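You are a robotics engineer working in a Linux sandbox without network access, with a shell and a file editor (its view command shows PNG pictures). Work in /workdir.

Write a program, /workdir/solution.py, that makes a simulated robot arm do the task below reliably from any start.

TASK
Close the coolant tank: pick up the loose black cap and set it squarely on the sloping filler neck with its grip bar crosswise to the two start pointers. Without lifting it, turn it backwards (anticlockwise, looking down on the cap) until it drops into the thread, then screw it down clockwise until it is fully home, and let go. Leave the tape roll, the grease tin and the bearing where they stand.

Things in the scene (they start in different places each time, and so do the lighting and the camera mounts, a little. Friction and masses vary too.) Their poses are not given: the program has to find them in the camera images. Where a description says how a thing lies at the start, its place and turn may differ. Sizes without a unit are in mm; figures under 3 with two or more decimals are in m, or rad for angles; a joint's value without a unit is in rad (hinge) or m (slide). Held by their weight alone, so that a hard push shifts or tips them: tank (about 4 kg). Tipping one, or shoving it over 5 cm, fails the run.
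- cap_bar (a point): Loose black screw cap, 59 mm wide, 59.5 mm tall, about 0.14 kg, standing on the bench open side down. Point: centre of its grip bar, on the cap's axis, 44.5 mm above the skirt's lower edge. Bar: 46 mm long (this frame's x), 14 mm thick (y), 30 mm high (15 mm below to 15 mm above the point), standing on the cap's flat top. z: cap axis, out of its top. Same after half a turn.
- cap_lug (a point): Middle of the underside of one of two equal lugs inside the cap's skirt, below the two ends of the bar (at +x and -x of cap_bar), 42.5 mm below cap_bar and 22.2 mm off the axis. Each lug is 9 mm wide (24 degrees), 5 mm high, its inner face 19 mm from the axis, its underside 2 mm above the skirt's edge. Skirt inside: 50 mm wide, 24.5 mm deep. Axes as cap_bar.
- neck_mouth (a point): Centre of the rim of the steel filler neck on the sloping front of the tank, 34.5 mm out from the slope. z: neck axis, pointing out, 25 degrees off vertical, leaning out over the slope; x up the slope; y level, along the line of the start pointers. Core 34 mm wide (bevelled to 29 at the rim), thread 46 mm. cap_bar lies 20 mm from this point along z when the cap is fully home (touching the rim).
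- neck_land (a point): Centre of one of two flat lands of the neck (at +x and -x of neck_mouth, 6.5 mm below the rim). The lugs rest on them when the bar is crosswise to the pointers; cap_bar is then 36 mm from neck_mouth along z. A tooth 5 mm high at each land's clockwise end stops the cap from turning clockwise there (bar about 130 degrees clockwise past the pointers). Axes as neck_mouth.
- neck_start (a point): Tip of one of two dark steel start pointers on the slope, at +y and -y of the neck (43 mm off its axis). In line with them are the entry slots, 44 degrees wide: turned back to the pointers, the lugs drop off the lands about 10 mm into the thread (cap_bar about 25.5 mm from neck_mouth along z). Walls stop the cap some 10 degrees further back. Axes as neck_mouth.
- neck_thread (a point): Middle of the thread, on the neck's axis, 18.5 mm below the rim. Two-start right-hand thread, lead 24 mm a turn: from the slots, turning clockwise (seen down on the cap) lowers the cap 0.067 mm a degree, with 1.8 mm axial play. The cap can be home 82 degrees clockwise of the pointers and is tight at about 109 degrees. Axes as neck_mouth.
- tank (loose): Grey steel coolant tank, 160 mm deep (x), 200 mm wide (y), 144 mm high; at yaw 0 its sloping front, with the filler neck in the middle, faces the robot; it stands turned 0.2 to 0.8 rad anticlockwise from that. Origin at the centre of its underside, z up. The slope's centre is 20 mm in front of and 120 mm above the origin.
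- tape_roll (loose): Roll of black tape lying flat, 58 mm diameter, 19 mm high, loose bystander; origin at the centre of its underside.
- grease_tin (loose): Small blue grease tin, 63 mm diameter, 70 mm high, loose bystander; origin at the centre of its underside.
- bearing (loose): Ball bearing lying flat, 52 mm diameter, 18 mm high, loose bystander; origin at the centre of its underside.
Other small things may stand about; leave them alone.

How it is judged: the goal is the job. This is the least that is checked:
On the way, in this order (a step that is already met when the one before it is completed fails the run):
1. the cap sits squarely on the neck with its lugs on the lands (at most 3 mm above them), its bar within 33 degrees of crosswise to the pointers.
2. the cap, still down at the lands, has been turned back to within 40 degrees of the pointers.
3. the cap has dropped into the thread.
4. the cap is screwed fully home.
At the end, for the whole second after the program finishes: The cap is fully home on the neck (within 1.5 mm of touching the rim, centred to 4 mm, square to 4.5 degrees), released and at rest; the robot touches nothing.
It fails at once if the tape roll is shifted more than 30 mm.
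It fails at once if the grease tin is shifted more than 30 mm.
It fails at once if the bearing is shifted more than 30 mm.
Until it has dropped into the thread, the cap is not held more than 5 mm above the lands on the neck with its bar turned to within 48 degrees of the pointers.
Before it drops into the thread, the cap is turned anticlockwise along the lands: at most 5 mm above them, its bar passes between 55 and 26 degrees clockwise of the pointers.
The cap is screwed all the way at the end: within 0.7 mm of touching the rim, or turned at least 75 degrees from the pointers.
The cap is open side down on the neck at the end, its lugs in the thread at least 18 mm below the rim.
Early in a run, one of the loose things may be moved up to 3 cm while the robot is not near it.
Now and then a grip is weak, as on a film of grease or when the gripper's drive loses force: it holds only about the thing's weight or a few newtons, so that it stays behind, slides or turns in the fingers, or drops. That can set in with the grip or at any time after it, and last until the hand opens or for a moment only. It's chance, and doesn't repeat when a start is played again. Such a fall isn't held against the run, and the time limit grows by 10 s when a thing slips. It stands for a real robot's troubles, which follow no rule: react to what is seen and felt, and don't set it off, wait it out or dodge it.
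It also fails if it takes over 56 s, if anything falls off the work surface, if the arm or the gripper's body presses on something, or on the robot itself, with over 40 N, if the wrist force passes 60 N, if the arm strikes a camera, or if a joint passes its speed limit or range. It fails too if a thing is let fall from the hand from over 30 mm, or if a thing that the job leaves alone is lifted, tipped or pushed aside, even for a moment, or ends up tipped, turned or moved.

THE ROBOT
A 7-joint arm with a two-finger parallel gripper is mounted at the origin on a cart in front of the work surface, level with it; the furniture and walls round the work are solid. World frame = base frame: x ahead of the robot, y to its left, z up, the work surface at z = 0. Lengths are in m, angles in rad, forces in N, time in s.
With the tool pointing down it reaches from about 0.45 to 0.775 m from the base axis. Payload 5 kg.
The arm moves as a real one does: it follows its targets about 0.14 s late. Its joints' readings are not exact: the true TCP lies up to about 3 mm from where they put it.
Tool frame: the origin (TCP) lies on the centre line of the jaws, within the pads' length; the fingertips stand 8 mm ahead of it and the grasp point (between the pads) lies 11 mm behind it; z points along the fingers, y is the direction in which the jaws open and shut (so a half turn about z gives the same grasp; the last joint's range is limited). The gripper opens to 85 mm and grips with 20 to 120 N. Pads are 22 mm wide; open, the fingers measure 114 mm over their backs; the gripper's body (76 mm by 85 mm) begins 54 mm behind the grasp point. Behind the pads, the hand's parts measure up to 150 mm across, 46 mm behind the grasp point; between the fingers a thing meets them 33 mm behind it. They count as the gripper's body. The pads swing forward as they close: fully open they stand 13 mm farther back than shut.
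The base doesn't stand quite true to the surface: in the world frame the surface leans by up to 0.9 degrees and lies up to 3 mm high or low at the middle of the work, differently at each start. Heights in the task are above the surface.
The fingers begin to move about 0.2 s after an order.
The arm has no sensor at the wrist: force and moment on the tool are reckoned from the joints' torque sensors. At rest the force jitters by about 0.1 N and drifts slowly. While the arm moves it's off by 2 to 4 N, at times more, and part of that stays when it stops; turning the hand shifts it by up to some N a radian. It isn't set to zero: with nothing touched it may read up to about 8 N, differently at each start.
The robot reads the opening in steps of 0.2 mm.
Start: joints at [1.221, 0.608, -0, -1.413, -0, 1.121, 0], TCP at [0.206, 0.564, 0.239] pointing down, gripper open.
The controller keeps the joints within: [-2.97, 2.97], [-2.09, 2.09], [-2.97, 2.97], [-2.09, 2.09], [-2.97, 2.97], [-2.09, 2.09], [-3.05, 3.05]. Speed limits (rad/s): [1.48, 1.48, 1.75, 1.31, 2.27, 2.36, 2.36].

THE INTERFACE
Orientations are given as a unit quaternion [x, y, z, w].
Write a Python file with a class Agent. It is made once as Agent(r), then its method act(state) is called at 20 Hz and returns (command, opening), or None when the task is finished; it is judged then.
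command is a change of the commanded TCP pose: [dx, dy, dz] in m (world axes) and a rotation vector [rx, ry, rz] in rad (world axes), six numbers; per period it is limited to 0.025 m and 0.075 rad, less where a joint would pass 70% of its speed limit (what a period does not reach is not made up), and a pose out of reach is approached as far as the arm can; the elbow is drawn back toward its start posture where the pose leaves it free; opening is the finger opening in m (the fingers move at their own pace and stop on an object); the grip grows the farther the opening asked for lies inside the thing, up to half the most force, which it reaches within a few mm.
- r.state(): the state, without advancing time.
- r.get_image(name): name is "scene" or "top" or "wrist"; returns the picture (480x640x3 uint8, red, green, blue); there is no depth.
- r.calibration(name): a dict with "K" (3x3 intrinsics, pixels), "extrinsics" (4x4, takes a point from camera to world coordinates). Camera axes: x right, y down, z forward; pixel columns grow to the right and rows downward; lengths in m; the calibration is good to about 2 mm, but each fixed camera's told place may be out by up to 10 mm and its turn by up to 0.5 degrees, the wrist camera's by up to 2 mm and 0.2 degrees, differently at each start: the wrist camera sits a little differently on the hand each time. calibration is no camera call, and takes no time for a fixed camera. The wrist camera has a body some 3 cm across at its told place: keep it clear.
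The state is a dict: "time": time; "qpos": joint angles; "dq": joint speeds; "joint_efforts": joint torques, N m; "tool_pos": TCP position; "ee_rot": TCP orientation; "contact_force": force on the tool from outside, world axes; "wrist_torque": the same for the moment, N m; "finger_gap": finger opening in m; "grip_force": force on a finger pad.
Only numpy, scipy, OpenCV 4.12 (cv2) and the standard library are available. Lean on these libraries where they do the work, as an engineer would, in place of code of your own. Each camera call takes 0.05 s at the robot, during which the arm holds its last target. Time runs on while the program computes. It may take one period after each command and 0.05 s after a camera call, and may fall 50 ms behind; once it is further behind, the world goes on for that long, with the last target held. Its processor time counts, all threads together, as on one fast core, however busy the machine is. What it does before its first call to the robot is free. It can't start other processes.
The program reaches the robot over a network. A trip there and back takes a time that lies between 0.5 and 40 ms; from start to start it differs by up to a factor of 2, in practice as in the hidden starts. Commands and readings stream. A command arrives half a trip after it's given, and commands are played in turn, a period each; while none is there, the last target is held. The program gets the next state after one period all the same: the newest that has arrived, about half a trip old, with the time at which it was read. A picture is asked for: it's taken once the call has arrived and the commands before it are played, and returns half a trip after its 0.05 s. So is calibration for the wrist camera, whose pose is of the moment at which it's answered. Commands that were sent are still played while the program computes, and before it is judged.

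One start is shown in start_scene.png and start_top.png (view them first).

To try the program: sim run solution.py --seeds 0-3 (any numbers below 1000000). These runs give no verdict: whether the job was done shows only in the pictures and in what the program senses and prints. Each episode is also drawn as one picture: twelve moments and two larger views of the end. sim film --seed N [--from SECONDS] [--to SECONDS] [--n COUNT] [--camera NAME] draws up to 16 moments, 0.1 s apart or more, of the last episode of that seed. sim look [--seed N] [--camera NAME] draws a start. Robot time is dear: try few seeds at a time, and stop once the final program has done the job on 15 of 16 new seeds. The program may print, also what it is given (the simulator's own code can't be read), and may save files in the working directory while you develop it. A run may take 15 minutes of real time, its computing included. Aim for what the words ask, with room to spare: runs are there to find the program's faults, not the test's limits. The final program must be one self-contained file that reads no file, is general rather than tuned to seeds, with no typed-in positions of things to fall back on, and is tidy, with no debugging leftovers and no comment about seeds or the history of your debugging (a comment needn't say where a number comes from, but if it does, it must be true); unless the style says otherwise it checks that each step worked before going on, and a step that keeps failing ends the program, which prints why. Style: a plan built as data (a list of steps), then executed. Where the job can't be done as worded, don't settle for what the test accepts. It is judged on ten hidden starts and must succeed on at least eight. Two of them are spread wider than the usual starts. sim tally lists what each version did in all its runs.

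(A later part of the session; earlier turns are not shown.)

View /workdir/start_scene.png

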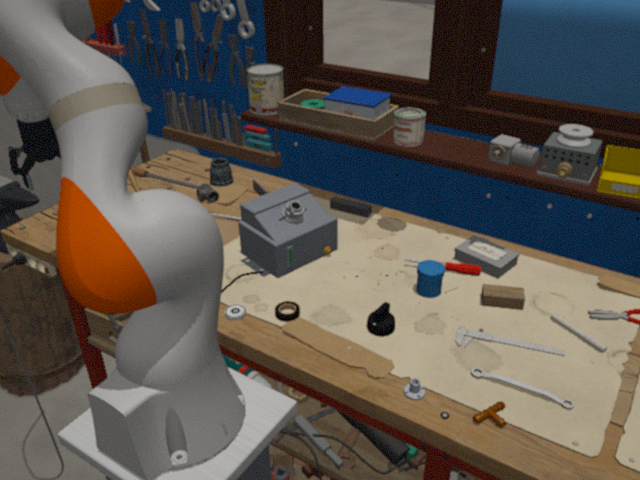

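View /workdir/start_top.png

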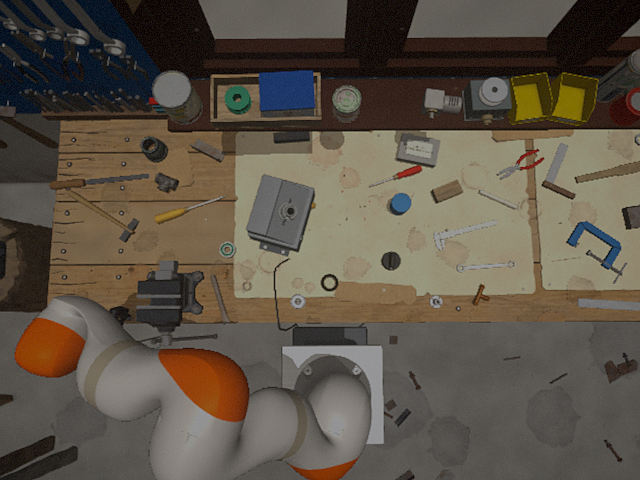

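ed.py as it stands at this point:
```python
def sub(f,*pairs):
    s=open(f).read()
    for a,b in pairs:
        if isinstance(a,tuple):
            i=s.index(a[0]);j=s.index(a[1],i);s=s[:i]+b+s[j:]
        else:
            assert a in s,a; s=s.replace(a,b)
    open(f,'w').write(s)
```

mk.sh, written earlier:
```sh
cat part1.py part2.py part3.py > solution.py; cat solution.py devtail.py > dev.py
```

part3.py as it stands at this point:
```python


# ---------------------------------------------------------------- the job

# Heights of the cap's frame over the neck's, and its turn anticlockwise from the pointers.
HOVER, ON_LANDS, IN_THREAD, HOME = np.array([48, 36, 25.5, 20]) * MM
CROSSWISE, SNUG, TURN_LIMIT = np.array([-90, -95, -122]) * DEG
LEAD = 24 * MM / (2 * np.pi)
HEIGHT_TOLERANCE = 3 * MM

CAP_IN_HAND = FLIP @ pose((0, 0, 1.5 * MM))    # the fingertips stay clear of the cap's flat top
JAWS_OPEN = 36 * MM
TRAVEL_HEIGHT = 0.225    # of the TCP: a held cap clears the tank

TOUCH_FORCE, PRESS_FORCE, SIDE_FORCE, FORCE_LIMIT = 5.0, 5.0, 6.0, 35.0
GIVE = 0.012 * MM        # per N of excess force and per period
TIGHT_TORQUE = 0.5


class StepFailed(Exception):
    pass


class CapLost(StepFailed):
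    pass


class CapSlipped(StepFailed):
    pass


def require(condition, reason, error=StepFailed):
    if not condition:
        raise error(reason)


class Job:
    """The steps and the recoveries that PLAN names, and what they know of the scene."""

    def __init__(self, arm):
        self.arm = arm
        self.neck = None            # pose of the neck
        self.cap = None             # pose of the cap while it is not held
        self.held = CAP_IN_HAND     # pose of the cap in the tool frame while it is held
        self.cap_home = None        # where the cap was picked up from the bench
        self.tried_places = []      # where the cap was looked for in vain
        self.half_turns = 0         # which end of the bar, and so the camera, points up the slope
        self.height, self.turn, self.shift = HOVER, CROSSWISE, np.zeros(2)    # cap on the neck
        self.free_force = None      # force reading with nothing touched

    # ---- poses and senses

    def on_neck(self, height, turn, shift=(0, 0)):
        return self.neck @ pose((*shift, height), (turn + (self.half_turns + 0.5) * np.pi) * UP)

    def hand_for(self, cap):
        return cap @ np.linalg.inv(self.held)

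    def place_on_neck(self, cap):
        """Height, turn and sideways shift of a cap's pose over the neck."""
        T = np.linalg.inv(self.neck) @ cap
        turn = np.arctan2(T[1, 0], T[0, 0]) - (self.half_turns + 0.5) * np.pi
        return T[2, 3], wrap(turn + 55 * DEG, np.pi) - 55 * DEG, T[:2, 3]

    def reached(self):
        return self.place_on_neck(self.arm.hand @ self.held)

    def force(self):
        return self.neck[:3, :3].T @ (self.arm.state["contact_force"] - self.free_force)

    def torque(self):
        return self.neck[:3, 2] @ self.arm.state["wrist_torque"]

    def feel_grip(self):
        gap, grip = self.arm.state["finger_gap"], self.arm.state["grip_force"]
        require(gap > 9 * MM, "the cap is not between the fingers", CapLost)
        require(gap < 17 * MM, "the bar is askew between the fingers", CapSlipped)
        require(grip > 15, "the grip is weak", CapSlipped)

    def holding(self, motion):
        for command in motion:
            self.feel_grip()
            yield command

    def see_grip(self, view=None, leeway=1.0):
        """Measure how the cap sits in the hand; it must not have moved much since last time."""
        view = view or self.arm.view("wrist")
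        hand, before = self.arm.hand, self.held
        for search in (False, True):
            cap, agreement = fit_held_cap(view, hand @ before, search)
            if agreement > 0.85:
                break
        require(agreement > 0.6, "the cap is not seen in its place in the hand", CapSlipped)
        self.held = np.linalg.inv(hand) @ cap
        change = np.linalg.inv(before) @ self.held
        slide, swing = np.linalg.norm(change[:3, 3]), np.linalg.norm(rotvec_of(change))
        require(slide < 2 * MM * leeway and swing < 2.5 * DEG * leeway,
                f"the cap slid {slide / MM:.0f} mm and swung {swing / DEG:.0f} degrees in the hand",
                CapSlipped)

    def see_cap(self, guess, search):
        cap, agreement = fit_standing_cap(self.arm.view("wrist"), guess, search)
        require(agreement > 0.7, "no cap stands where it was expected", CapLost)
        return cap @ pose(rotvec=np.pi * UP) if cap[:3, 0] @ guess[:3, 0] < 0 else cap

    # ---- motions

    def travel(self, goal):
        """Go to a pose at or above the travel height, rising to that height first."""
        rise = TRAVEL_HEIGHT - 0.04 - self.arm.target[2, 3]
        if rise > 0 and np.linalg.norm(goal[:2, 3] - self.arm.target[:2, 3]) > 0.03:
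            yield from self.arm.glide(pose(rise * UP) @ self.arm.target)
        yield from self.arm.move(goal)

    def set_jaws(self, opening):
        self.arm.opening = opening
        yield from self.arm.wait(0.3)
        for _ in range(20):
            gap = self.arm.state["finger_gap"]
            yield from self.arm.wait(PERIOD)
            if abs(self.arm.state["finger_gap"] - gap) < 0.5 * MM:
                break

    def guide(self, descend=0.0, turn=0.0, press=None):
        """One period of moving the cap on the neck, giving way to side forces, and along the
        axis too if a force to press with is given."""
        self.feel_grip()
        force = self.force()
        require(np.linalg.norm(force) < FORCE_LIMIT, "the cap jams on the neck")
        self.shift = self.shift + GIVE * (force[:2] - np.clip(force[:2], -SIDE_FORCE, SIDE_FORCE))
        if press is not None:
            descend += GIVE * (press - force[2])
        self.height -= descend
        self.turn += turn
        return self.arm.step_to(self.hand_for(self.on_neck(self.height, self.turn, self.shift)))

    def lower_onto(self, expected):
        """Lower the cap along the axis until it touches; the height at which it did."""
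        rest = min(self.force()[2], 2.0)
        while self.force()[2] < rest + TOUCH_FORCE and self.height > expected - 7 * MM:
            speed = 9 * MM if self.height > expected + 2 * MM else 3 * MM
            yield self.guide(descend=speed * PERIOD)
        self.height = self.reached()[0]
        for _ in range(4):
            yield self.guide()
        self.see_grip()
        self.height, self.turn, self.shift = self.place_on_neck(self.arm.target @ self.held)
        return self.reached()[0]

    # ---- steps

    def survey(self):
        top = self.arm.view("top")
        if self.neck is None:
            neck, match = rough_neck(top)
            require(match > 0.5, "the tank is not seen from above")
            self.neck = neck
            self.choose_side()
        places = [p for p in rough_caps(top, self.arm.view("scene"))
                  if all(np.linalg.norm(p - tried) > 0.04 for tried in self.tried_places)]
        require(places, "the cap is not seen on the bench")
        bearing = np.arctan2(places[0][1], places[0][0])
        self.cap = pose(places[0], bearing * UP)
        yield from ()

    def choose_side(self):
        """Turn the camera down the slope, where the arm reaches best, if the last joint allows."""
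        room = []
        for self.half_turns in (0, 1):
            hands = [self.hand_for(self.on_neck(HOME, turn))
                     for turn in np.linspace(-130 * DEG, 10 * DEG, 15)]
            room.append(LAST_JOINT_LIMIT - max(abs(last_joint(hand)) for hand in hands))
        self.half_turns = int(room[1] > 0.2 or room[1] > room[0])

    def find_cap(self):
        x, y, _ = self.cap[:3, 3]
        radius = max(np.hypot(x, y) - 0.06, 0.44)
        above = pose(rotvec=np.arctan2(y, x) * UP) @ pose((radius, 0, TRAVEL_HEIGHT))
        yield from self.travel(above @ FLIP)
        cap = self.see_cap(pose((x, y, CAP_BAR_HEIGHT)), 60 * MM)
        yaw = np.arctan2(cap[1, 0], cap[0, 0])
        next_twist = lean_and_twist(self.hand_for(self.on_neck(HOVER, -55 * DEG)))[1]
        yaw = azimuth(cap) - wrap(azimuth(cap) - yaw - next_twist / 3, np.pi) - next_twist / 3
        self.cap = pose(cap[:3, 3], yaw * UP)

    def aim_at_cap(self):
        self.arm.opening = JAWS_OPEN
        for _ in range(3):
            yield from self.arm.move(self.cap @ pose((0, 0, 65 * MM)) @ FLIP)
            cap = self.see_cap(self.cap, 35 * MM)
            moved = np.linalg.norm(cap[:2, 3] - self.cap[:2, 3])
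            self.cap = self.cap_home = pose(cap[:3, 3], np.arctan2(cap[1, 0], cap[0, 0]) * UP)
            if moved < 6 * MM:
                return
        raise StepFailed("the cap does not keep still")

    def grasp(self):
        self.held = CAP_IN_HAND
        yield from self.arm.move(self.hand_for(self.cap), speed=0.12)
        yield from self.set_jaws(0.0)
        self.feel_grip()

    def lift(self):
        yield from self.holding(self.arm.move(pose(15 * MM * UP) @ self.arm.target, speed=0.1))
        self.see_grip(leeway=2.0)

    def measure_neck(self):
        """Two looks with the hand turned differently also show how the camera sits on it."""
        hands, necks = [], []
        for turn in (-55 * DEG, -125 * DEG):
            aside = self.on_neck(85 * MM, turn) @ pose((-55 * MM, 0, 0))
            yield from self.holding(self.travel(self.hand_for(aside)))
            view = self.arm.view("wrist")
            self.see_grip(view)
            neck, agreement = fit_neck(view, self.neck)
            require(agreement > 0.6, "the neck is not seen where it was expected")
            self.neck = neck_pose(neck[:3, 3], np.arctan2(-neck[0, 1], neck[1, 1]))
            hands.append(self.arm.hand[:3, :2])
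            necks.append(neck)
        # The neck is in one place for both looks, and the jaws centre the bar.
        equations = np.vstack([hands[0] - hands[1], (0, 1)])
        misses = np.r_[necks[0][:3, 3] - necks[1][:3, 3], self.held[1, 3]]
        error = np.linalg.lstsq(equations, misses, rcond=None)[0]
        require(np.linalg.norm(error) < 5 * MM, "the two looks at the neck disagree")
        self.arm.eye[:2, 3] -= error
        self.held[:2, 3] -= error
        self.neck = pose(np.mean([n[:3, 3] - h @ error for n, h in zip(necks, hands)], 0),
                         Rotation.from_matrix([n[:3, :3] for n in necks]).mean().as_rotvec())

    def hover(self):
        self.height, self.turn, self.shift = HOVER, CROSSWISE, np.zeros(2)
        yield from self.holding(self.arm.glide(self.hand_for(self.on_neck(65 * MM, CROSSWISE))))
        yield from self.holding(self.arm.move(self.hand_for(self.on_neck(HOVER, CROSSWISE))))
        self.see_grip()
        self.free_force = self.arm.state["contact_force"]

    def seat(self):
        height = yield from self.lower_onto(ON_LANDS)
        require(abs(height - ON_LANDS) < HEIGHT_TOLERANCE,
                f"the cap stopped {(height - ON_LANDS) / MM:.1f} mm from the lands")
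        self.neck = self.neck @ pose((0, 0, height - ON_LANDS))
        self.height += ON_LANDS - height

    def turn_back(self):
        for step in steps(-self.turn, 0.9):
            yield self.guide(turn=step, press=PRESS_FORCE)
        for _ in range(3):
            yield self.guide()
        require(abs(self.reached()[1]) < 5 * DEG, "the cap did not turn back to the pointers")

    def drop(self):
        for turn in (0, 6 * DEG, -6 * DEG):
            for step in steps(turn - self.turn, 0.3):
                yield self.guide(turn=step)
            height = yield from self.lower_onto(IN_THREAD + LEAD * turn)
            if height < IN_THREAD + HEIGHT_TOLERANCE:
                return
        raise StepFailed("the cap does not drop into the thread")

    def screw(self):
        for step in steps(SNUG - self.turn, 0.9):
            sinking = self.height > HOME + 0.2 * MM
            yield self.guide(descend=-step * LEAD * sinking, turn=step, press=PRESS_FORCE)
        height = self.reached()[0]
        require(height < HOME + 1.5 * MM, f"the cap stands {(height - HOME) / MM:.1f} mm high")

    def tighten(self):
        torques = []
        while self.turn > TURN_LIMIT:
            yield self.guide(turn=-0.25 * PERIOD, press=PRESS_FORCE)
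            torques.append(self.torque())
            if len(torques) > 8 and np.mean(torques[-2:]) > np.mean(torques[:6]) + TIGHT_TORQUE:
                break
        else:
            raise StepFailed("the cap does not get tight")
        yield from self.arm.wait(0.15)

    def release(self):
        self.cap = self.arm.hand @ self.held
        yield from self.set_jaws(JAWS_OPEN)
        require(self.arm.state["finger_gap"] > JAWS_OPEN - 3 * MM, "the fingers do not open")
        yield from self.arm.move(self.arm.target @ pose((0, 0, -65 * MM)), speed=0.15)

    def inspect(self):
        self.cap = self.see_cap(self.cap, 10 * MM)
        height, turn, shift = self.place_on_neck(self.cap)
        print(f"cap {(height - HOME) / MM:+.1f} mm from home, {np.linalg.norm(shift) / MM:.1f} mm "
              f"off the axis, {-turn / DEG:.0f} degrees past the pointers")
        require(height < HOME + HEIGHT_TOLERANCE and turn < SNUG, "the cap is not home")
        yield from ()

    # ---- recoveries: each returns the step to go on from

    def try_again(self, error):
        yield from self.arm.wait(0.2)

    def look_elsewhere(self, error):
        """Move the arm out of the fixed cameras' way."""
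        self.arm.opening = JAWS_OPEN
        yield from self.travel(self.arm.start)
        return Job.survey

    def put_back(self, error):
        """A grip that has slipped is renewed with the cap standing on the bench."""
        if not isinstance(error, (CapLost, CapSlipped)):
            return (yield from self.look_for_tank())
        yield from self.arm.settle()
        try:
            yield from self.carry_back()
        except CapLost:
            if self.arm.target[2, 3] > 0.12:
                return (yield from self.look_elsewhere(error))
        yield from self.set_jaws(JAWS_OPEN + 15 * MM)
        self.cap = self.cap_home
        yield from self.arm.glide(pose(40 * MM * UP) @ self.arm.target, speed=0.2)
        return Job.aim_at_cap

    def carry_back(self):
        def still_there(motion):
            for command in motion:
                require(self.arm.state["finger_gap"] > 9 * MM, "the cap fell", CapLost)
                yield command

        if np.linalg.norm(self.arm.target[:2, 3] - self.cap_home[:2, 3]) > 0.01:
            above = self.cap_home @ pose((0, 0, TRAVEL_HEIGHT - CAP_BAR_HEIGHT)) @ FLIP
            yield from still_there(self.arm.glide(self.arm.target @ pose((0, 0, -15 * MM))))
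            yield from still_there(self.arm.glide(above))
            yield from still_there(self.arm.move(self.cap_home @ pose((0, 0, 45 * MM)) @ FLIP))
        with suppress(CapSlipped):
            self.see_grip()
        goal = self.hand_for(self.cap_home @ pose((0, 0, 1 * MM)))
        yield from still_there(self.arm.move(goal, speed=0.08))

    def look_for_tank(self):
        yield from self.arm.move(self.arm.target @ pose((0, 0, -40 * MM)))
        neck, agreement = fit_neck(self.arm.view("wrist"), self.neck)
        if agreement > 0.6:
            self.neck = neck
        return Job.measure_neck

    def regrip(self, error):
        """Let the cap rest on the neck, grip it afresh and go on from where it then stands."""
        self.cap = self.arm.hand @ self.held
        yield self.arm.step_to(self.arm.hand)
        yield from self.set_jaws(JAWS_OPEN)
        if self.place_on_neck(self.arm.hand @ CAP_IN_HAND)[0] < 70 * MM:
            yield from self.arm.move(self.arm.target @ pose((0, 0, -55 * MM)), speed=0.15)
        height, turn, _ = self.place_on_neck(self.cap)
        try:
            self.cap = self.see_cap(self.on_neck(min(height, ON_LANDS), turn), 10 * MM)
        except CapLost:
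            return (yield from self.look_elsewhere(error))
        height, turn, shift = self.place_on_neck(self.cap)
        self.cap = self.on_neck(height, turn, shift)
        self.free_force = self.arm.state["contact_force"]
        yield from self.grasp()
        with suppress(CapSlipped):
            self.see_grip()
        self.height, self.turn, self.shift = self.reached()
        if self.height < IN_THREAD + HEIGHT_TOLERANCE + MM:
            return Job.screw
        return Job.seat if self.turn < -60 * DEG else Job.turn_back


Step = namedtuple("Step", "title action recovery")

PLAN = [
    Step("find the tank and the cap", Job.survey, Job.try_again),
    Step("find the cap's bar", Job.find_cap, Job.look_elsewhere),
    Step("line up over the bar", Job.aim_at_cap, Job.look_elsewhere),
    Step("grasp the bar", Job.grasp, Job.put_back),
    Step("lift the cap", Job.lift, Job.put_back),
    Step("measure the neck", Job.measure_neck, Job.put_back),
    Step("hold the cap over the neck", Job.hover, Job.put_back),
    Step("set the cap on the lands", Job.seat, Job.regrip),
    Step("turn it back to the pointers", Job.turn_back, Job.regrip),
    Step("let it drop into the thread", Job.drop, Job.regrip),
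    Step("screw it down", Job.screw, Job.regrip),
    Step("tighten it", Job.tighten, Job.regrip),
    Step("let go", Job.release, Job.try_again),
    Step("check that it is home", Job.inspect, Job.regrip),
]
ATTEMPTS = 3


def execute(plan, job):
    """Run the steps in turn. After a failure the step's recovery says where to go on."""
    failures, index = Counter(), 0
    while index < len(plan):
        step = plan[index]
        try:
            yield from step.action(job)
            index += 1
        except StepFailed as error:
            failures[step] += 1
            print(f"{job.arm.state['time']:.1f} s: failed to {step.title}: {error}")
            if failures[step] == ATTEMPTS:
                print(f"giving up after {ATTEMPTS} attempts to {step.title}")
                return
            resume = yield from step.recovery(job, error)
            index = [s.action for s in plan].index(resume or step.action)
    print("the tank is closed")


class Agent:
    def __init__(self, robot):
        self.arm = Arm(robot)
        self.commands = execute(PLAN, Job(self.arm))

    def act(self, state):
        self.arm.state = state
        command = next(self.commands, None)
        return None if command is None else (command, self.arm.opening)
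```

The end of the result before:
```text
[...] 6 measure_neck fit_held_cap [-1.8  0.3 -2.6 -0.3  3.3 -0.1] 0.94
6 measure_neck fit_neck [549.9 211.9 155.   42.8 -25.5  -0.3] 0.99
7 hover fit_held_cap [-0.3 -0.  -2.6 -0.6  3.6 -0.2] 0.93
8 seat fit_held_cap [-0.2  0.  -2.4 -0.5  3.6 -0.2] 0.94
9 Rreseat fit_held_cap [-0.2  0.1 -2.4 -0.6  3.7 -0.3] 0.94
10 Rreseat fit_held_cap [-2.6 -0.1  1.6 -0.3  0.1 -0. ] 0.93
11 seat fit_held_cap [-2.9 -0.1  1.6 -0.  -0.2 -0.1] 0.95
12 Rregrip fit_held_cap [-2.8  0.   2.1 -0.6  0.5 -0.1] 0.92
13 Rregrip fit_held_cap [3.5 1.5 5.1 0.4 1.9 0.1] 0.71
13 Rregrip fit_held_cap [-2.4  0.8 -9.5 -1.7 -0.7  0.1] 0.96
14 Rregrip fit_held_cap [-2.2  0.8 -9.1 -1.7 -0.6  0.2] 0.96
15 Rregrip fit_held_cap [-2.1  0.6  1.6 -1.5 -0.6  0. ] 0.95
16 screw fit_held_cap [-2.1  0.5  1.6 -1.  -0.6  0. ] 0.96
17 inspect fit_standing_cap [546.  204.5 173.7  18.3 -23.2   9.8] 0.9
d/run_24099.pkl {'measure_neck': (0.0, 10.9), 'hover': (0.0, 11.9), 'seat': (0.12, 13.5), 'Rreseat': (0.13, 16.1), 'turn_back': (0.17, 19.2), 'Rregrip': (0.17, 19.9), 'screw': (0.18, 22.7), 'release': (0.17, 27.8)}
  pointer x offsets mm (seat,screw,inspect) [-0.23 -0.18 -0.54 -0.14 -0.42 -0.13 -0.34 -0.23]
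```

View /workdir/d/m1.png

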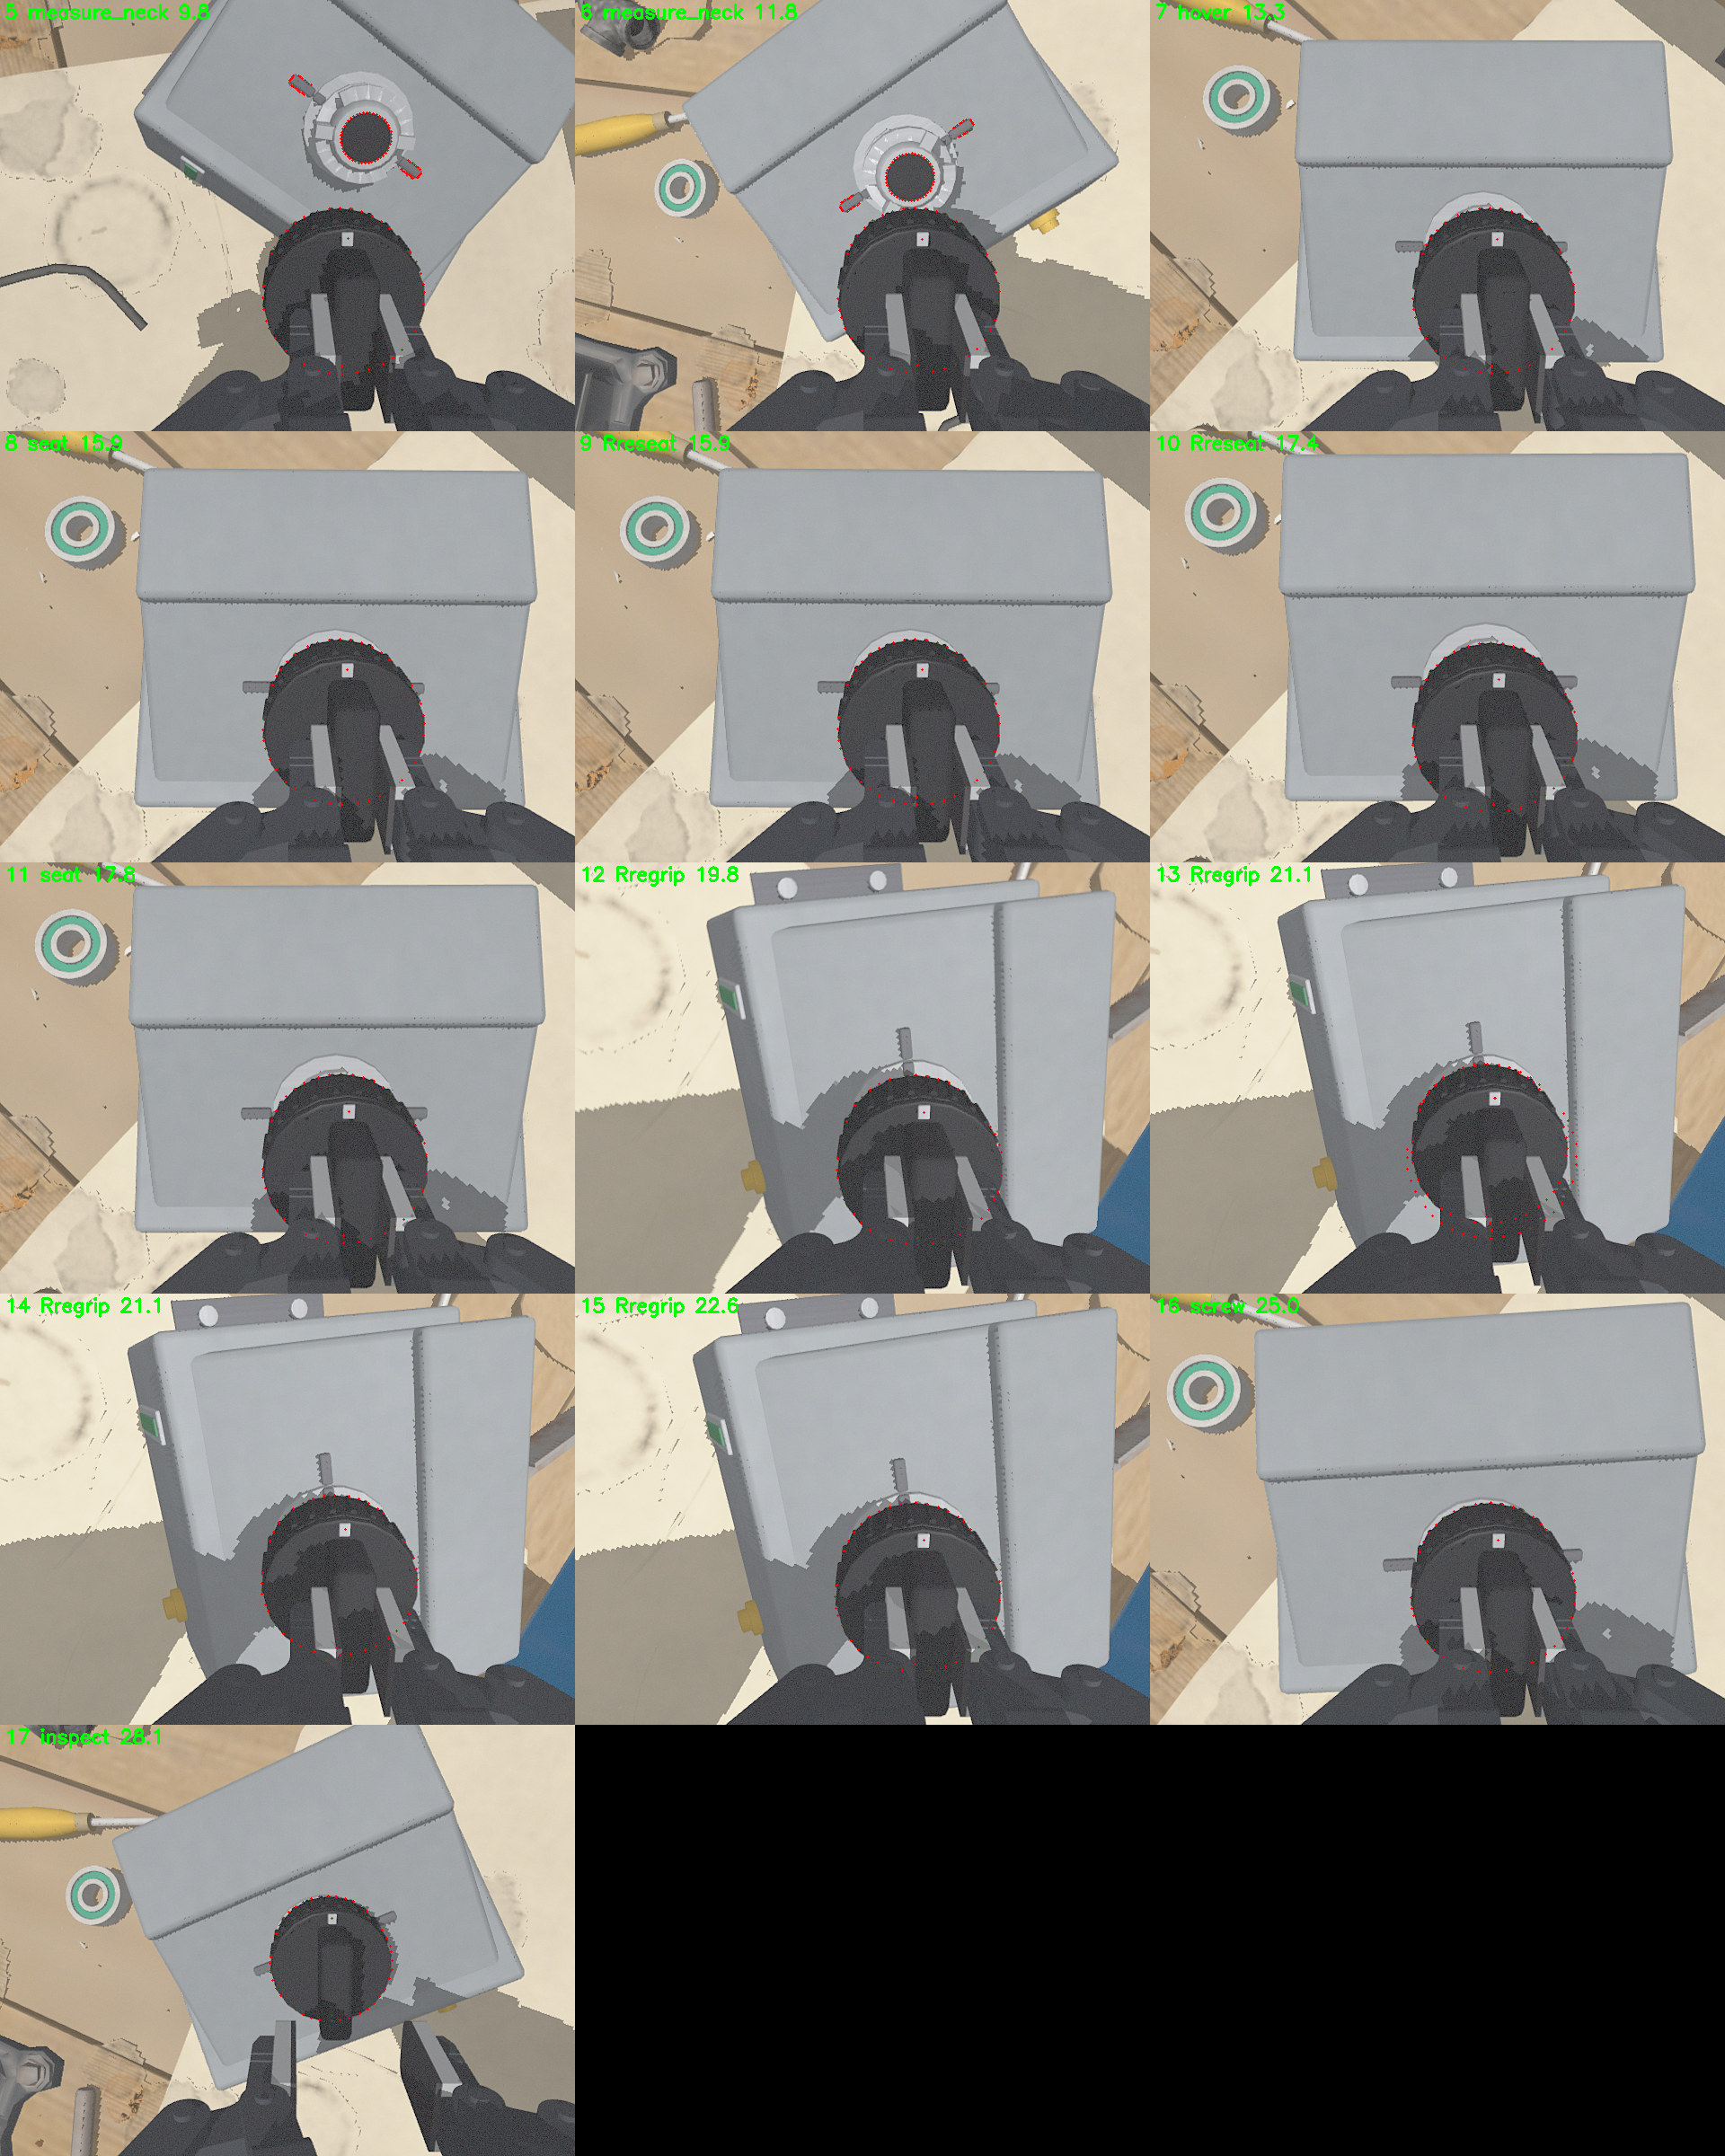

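```bash
cd /workdir; python3 - <<'E'
from ed import sub
sub('part3.py',
(("    def choose_lean(self):","        self.height, self.turn, self.shift = HOVER, CROSSWISE, np.zeros(2)\n        yield"),'''    def hover(self):
        self.choose_lean(HOVER, CROSSWISE)
        require(np.linalg.norm(self.lean) < MOST_LEAN, "the neck is too near the base to reach")
'''),
("    def hand_for(self","""    def choose_lean(self, *place):
        \"\"\"Lean the cap just enough to keep the elbow off its limit at this place over the neck.\"\"\"
        self.lean = np.zeros(3)
        wrist = wrist_of(self.hand_for(self.on_neck(*place)))
        lack = max(NEAREST_WRIST + 2 * MM - np.linalg.norm(wrist), 0)
        axis = np.cross(UP, self.neck[:3, :3].T @ wrist / np.linalg.norm(wrist))
        self.lean = axis * lack / (axis @ axis) / (WRIST_TO_TCP - CAP_LUGS[2])

    def hand_for(self"""),
("""            aside = self.on_neck(85 * MM, turn) @ pose((-55 * MM, 0, 0))
            yield from self.carrying(self.travel(self.hand_for(aside)))
""","""            bar = self.neck[:3, :2].T @ self.on_neck(0, turn)[:3, 0]
            aside = (85 * MM, turn, -55 * MM * bar)
            self.choose_lean(*aside)
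            yield from self.carrying(self.travel(self.hand_for(self.on_neck(*aside))))
"""),
("room[1] > 0.25","room[1] > 0.1"),
("""            height = np.clip(height, HOME, ON_LANDS)
            yield from self.arm.move(self.hand_for(self.on_neck(height, turn)), speed=0.06)
""","""            resting = self.on_neck(np.clip(height, HOME, ON_LANDS), turn, DOWN_SLOPE_PLAY)
            yield from self.arm.move(self.hand_for(resting), speed=0.06)
"""),
("MOST_LEAN = 6 * DEG","MOST_LEAN = 6 * DEG\nDOWN_SLOPE_PLAY = (-1.5 * MM, 0)    # a loose cap slides down the slope against the neck"),
)
E
sh mk.sh; rm d/run_*; for x in "15 1.2" "16 1.9" "17 3.3"; do set -- $x; sed "s/^FAULT=None/FAULT=('measure_neck',$2,6,0.02)/" dev.py > dev2.py; sim run dev2.py --seeds $1; done
```

```text
seed 15: ran (28.14 s, 0.1 s of it while the program computed)
  peaks (forces smoothed over 0.04 s; joint_speed as a share of its limit): {'wrist_N': 5.93, 'joint_speed': 0.39}
  printed:
    9.0 s: failed to measure the neck: the cap is not between the fingers
    15.5 s: failed to find the cap's bar: no cap stands where it was expected
    21.4 s: failed to find the cap's bar: no cap stands where it was expected
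    26.8 s: failed to find the cap's bar: no cap stands where it was expected
    giving up after 3 attempts to find the cap's bar
    d/run_75535.pkl minq [1.75 1.2  2.53 0.37 2.64 0.95 1.73] fits [0.99, 0.99, 0.96, 0.65, 0.0, 0.0]
seed 15 drawn, picture: /workdir/pics/film_17_15.png
1 run
seed 16: ran (26.82 s, 0.1 s of it while the program computed)
  peaks (forces smoothed over 0.04 s; joint_speed as a share of its limit): {'wrist_N': 6.65, 'joint_speed': 0.43}
  printed:
    9.8 s: failed to measure the neck: the cap is not between the fingers
    16.5 s: failed to find the cap's bar: no cap stands where it was expected
    21.5 s: failed to find the cap's bar: no cap stands where it was expected
    25.5 s: failed to find the cap's bar: no cap stands where it was expected
    giving up after 3 attempts to find the cap's bar
    d/run_39798.pkl minq [1.75 1.21 2.53 0.14 2.42 0.95 1.86] fits [1.0, 0.99, 0.93, 0.0, 0.0, 0.0]
seed 16 drawn, picture: /workdir/pics/film_18_16.png
1 run
seed 17: ran (30.57 s, 0.05 s of it while the program computed)
  peaks (forces smoothed over 0.04 s; joint_speed as a share of its limit): {'wrist_N': 10.57, 'joint_speed': 0.49}
  printed:
    10.5 s: failed to measure the neck: the cap is not between the fingers
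    18.1 s: failed to find the cap's bar: no cap stands where it was expected
    24.1 s: failed to find the cap's bar: no cap stands where it was expected
    29.2 s: failed to find the cap's bar: no cap stands where it was expected
    giving up after 3 attempts to find the cap's bar
    d/run_92653.pkl minq [1.75 1.4  2.52 0.12 2.35 0.95 1.07] fits [1.0, 0.97, 0.93, 0.93, 0.99, 0.0, 0.0, 0.26]
seed 17 drawn, picture: /workdir/pics/film_19_17.png
1 run
```

```bash
cd /workdir; cat > t8.py <<'E'
import pickle,viz,numpy as np,sys
I=[]
for f in sys.argv[1:]:
    R=pickle.load(open('d/run_%s.pkl'%f,'rb'));k=[i for i,s in enumerate(R['shots']) if s[0]=='survey'][2]
    I+=[s[1][...,::-1] for s in R['shots'][k:k+3]]
viz.sheet(I,'d/m1.png',3)
E
python3 t8.py 75535 39798 92653
```

View /workdir/d/m1.png

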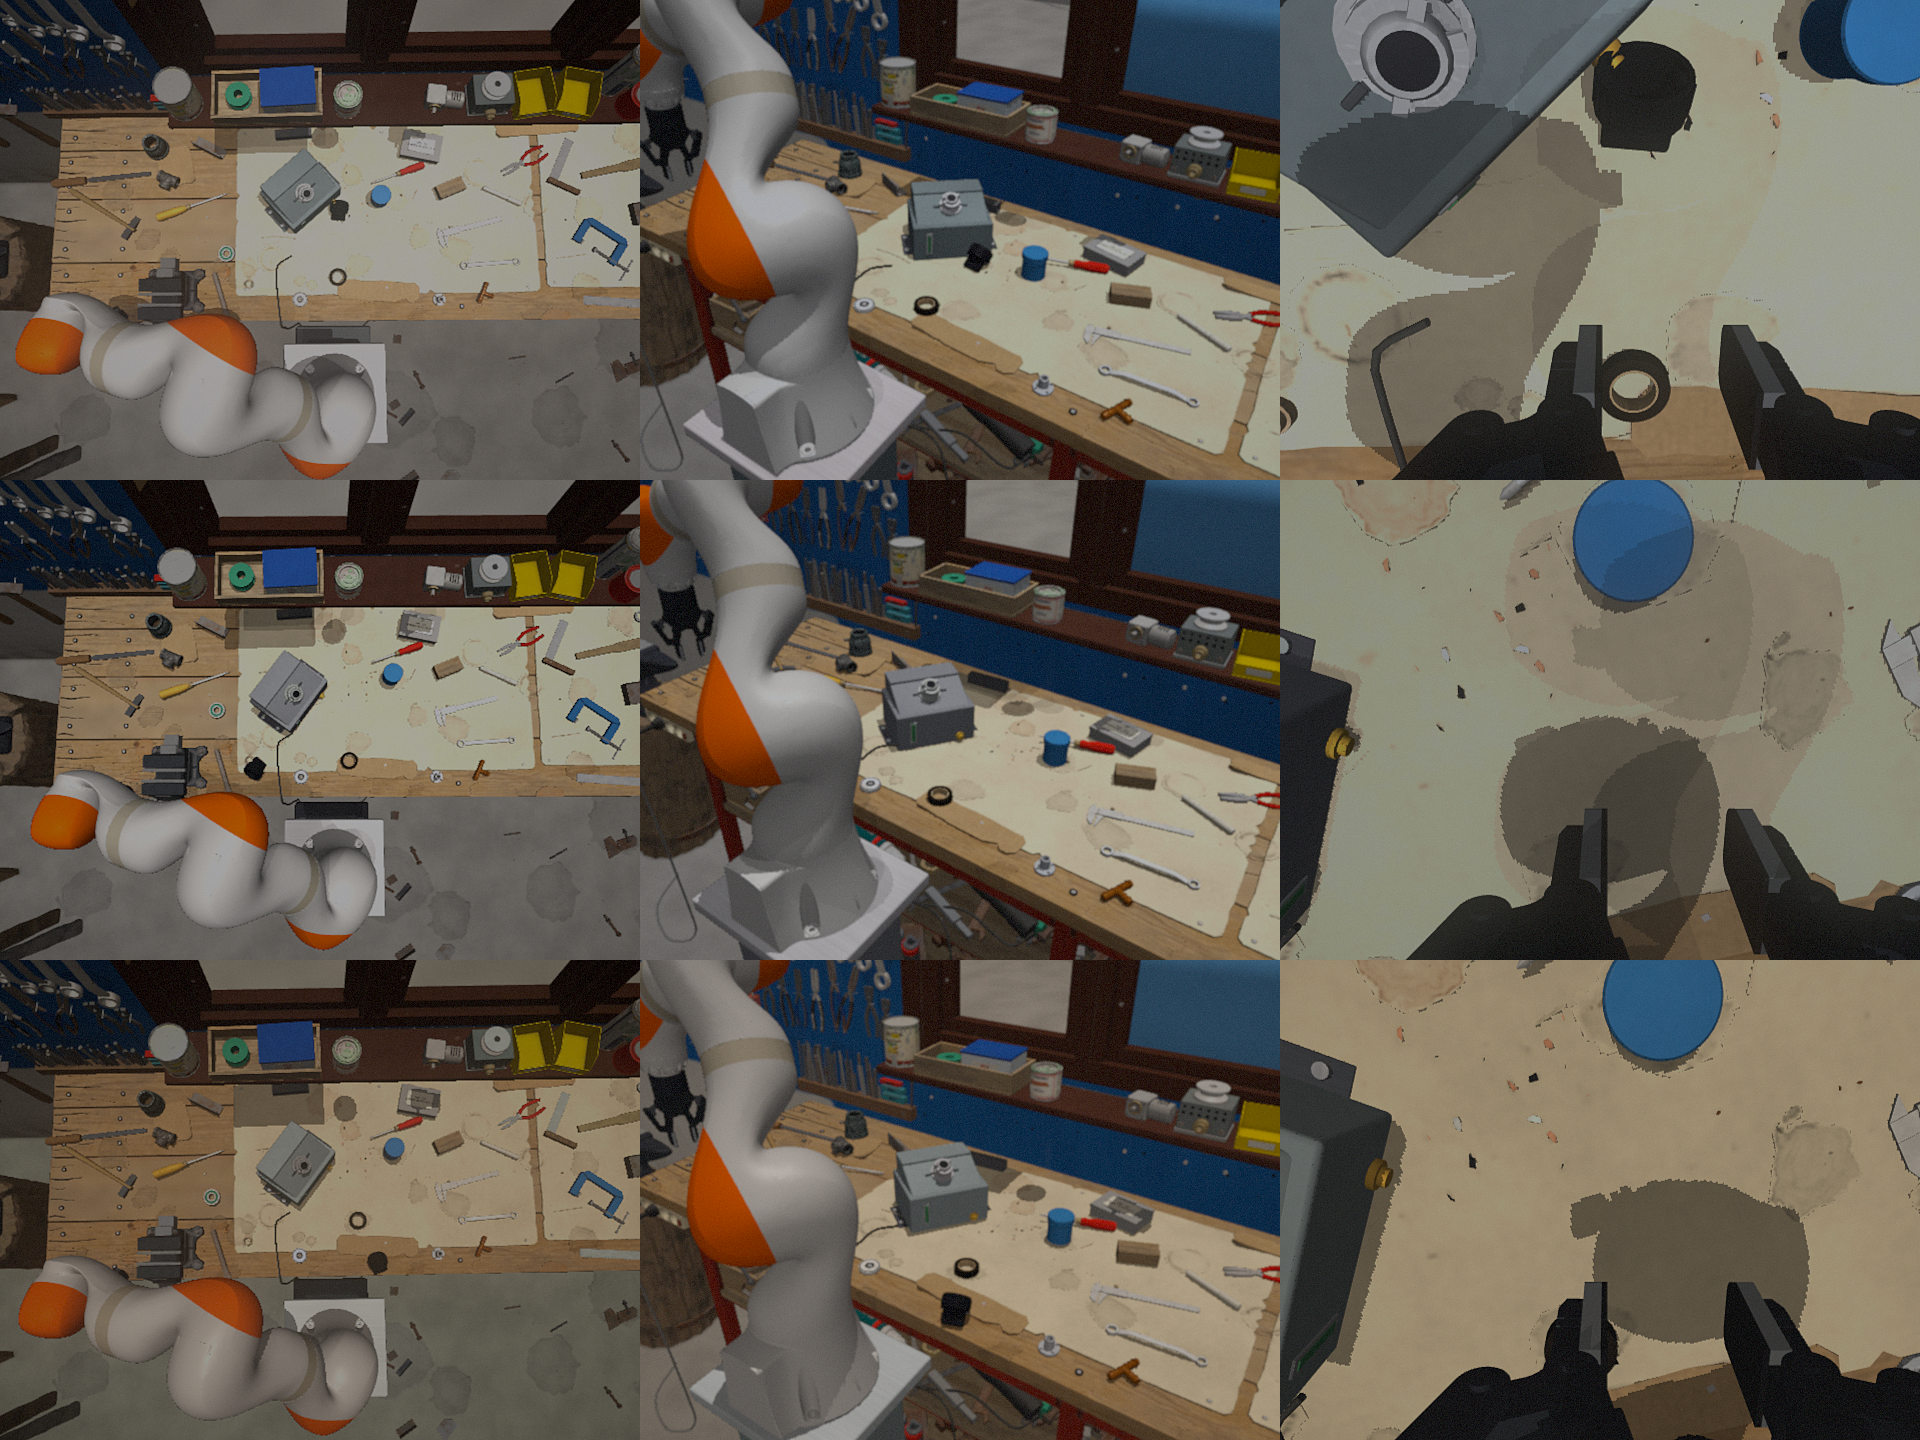

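```bash
cd /workdir; rm d/run_*; sim run dev.py --seeds 19-28 | grep -v "^      \(drop\|screw\|measure\)\|drawn" | cut -c1-200; cat > t9.py <<'E'
import pickle,glob,numpy as np
for f in sorted(glob.glob('d/run_*.pkl')):
    R=pickle.load(open(f,'rb'));o=[];last=None
    for l in R['log']:
        st=l[1];k=(round(st['finger_gap']*1e3,1),st['grip_force'])
        if k[0]<16 and (last is None or abs(k[1]-last[1])>5 or abs(k[0]-last[0])>.25): o.append('%s %.2f:%.1f/%.0f'%(l[0][:6],st['time'],*k));last=k
    print(f,*o,sep=' | ')
E
python3 t9.py
```

```text
seed 19: ran (27.32 s, 0.07 s of it while the program computed)
  peaks (forces smoothed over 0.04 s; joint_speed as a share of its limit): {'wrist_N': 12.62, 'joint_speed': 0.51}
  printed:
      seat t=15.8 h=36.0 turn=-90 [ 0.02 -0.06] held [ 0.6  0.4  0.7 -0.7 -0.4 -0.1] neck [544.8  60.7 150.3  41.8 -25.2   0.5] 1 [-1.74  0.26  5.7 ]
      tighten t=24.4 h=19.8 turn=-118 [0.28 0.26] held [ 0.5  0.3  0.5 -0.8 -0.5 -0.2] neck [544.8  60.7 150.3  41.8 -25.2   0.5] 1 [1.83 2.99 5.07]
    cap +1.2 mm from home, 1.1 mm off the axis, 118 degrees past the pointers
    the tank is closed
    d/run_98439.pkl minq [1.75 1.26 2.47 0.1  2.28 0.97 0.55] fits [0.96, 0.97, 0.93, 0.94, 0.91, 0.94, 1.0, 0.93, 0.94, 0.95, 0.93, 0.99]
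seed 20: ran (27.72 s, 0.12 s of it while the program computed)
  peaks (forces smoothed over 0.04 s; joint_speed as a share of its limit): {'wrist_N': 9.45, 'joint_speed': 0.47}
  printed:
      seat t=16.2 h=36.0 turn=-90 [-0.01  0.04] held [-0.1 -0.   1.  -0.4 -0.5  0. ] neck [612.1 106.7 151.8  58.3 -24.8  -0.5] 1 [1.32 0.44 9.07]
      tighten t=24.8 h=20.1 turn=-118 [-0.02  0.18] held [-0.2  0.1  0.9 -0.4 -0.6 -0. ] neck [612.1 106.7 151.8  58.3 -24.8  -0.5] 1 [1.32 5.16 7.27]
    cap +2.2 mm from home, 1.4 mm off the axis, 116 degrees past the pointers
    the tank is closed
    d/run_23198.pkl minq [1.75 1.28 2.43 0.35 2.41 0.97 0.62] fits [0.97, 0.94, 0.93, 0.93, 1.0, 0.93, 0.93, 0.93, 0.93, 0.93, 0.92, 0.93]
seed 21: ran (26.44 s, 0.11 s of it while the program computed)
  peaks (forces smoothed over 0.04 s; joint_speed as a share of its limit): {'wrist_N': 12.25, 'joint_speed': 0.49}
  printed:
      seat t=15.4 h=36.0 turn=-90 [-0.15 -0.08] held [-1.3 -0.1  0.6 -0.1  0.2 -0.2] neck [589.8  31.8 150.3  42.9 -23.8   0.1] 1 [ 0.55 -1.01  3.84]
      tighten t=23.5 h=20.0 turn=-112 [-0.04  0.32] held [-1.4 -0.1  0.4 -0.1  0.1 -0.2] neck [589.8  31.8 150.3  42.9 -23.8   0.1] 1 [3.23 1.21 4.03]
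    cap +1.3 mm from home, 1.5 mm off the axis, 111 degrees past the pointers
    the tank is closed
    d/run_91208.pkl minq [1.75 1.36 2.45 0.16 2.37 0.97 0.55] fits [1.0, 1.0, 0.94, 0.93, 0.94, 0.95, 0.99, 0.93, 0.94, 0.9, 0.94, 1.0]
seed 22: ran (27.43 s, 0.06 s of it while the program computed)
  peaks (forces smoothed over 0.04 s; joint_speed as a share of its limit): {'wrist_N': 10.18, 'joint_speed': 0.47}
  printed:
      seat t=16.5 h=36.0 turn=-90 [ 0.1  -0.02] held [-0.  -0.2  0.8 -0.1 -0.5 -0. ] neck [601.6  37.1 146.9  62.4 -24.    0.3] 1 [-1.22 -2.3   3.92]
      tighten t=24.5 h=20.3 turn=-110 [0.16 0.2 ] held [-0.  -0.1  1.  -0.1 -0.5 -0. ] neck [601.6  37.1 146.9  62.4 -24.    0.3] 1 [0.79 0.73 5.36]
    cap +1.4 mm from home, 0.9 mm off the axis, 110 degrees past the pointers
    the tank is closed
    d/run_86342.pkl minq [1.75 1.38 2.46 0.1  2.38 0.97 0.85] fits [1.0, 0.97, 0.97, 0.94, 0.94, 0.99, 0.94, 0.99, 0.93, 0.94, 0.94, 0.94, 1.0]
seed 23: ran (26.8 s)
  peaks (forces smoothed over 0.04 s; joint_speed as a share of its limit): {'wrist_N': 11.08, 'joint_speed': 0.52}
  printed:
      seat t=15.4 h=36.0 turn=-90 [0.03 0.01] held [ 1.   0.1  0.8 -0.5 -0.  -0.2] neck [499.8  21.  154.2  44.1 -24.8   0.1] 1 [ 2.68 -0.08  3.93]
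      tighten t=23.9 h=20.0 turn=-115 [ 0.19 -0.07] held [ 1.   0.2  0.8 -0.4 -0.1 -0.3] neck [499.8  21.  154.2  44.1 -24.8   0.1] 1 [6.4  1.03 5.56]
    cap +0.8 mm from home, 0.4 mm off the axis, 115 degrees past the pointers
    the tank is closed
    d/run_41159.pkl minq [1.75 1.18 2.55 0.01 2.24 0.97 0.71] fits [1.0, 0.99, 0.94, 0.93, 0.77, 0.94, 0.99, 0.94, 0.93, 0.94, 0.93, 1.0]
seed 24: ran (27.18 s, 0.05 s of it while the program computed)
  peaks (forces smoothed over 0.04 s; joint_speed as a share of its limit): {'wrist_N': 11.63, 'joint_speed': 0.54}
  printed:
      seat t=15.8 h=36.0 turn=-90 [-0.12 -0.01] held [-2.1 -0.   0.5 -0.3  0.6 -0.2] neck [491.1   1.  150.1  57.6 -25.    0.1] 1 [0.25 0.8  8.22]
      tighten t=24.3 h=19.9 turn=-118 [0.03 0.38] held [-2.1 -0.   0.4 -0.5  0.6 -0.2] neck [491.1   1.  150.1  57.6 -25.    0.1] 1 [1.16 5.14 6.25]
    cap +1.2 mm from home, 1.1 mm off the axis, 117 degrees past the pointers
    the tank is closed
    d/run_19162.pkl minq [1.75 1.35 2.48 0.06 2.3  0.97 0.92] fits [1.0, 0.99, 0.93, 0.93, 0.94, 0.91, 0.97, 0.93, 0.93, 0.93, 0.93, 0.99]
seed 25: ran (31.19 s, 0.11 s of it while the program computed)
  peaks (forces smoothed over 0.04 s; joint_speed as a share of its limit): {'wrist_N': 10.59, 'joint_speed': 0.52}
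  printed:
    16.0 s: failed to set the cap on the lands: the cap slid 5 mm and swung 0 degrees in the hand
      seat t=17.7 h=36.0 turn=-90 [-0.61 -0.03] held [-0.3 -0.1  1.7 -0.4  0.6 -0.1] neck [495.4   8.9 150.2  52.6 -23.9   0.4] 1 [-1.18  0.88  6.63]
    18.2 s: failed to turn it back to the pointers: the grip is weak
      seat t=19.8 h=36.0 turn=-83 [-0.91  0.15] held [ 0.1 -0.2  1.3 -0.   0.7 -0.1] neck [495.4   9.  150.2  52.6 -23.9   0.4] 1 [-0.2   2.47  6.39]
      tighten t=28.3 h=20.2 turn=-119 [-0.06  0.47] held [-0.  -0.2  1.3 -0.1  0.4 -0.1] neck [495.4   9.  150.2  52.6 -23.9   0.4] 1 [2.9  8.13 7.62]
    cap +1.0 mm from home, 1.3 mm off the axis, 118 degrees past the pointers
    the tank is closed
    d/run_77105.pkl minq [1.75 1.29 2.45 0.06 2.31 0.97 0.81] fits [1.0, 0.97, 0.96, 0.95, 1.0, 0.93, 1.0, 0.93, 0.93, 0.93, 0.93, 0.93, 0.93, 0.95, 0.94, 0.95, 0.94, 1.0]
seed 26: ran (27.89 s, 0.06 s of it while the program computed)
  peaks (forces smoothed over 0.04 s; joint_speed as a share of its limit): {'wrist_N': 11.18, 'joint_speed': 0.47}
  printed:
      seat t=16.5 h=36.0 turn=-90 [0.03 0.08] held [ 1.7 -0.   0.9 -0.6  0.4  0.1] neck [606.4 -15.3 148.1  64.4 -24.4   0.2] 1 [-0.92  1.71  1.68]
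      tighten t=25.0 h=20.4 turn=-117 [0.06 0.08] held [ 1.9  0.1  1.2 -0.7  0.6  0.1] neck [606.4 -15.3 148.1  64.4 -24.4   0.2] 1 [-0.96  2.07  4.67]
    cap +1.4 mm from home, 0.9 mm off the axis, 120 degrees past the pointers
    the tank is closed
    d/run_85266.pkl minq [1.75 1.39 2.48 0.07 2.38 0.97 0.94] fits [1.0, 1.0, 0.94, 0.93, 1.0, 0.93, 0.94, 0.96, 0.96, 0.94, 0.95, 0.99]
seed 27: ran (27.02 s)
  peaks (forces smoothed over 0.04 s; joint_speed as a share of its limit): {'wrist_N': 9.1, 'joint_speed': 0.5}
  printed:
      seat t=15.8 h=36.0 turn=-90 [0.08 0.01] held [-0.5  0.1  0.7 -0.3 -0.2  0.1] neck [572.5   8.4 152.4  51.  -25.    0.1] 1 [-0.89  2.51  4.56]
      tighten t=24.1 h=20.2 turn=-113 [0.06 0.26] held [-0.5  0.1  0.9 -0.1 -0.2  0.1] neck [572.5   8.4 152.4  51.  -25.    0.1] 1 [1.66 7.56 8.25]
    cap +0.8 mm from home, 1.0 mm off the axis, 113 degrees past the pointers
    the tank is closed
    d/run_46608.pkl minq [1.75 1.34 2.44 0.16 2.37 0.97 0.74] fits [1.0, 0.94, 0.99, 0.94, 0.93, 1.0, 0.93, 1.0, 0.94, 0.94, 0.91, 0.93, 1.0]
seed 28: ran (26.47 s, 0.06 s of it while the program computed)
  peaks (forces smoothed over 0.04 s; joint_speed as a share of its limit): {'wrist_N': 10.01, 'joint_speed': 0.49}
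  printed:
      seat t=15.5 h=36.0 turn=-90 [ 0.13 -0.16] held [-1.8  0.2  0.8 -0.3 -0.5 -0.1] neck [546.4  63.5 152.7  41.2 -24.6  -0.1] 1 [1.91 1.67 5.71]
      tighten t=23.6 h=20.0 turn=-110 [-0.05  0.26] held [-1.8  0.1  0.8 -0.3 -0.4 -0.1] neck [546.4  63.5 152.7  41.2 -24.6  -0.1] 1 [1.95 2.82 4.59]
    cap +1.0 mm from home, 1.2 mm off the axis, 109 degrees past the pointers
    the tank is closed
    d/run_63835.pkl minq [1.75 1.29 2.46 0.1  2.32 0.97 0.51] fits [0.99, 0.99, 0.94, 0.93, 0.98, 0.93, 0.98, 0.93, 0.94, 0.93, 0.93, 0.97]
10 run
d/run_19162.pkl | grasp 6.69:12.9/59
d/run_23198.pkl | grasp 6.91:12.9/59
d/run_41159.pkl | grasp 6.15:12.9/60
d/run_46608.pkl | grasp 6.47:12.9/59
d/run_63835.pkl | grasp 6.27:12.9/59
d/run_77105.pkl | grasp 6.91:12.9/60 | measur 7.83:13.1/46 | measur 7.88:13.7/13 | measur 7.92:12.5/64 | Rresea 17.29:12.9/59 | turn_b 18.21:13.7/17 | Rregri 19.38:12.9/59
d/run_85266.pkl | grasp 6.52:12.9/58
d/run_86342.pkl | grasp 7.41:12.9/58
d/run_91208.pkl | grasp 5.75:12.9/59
d/run_98439.pkl | grasp 6.01:12.9/59
```

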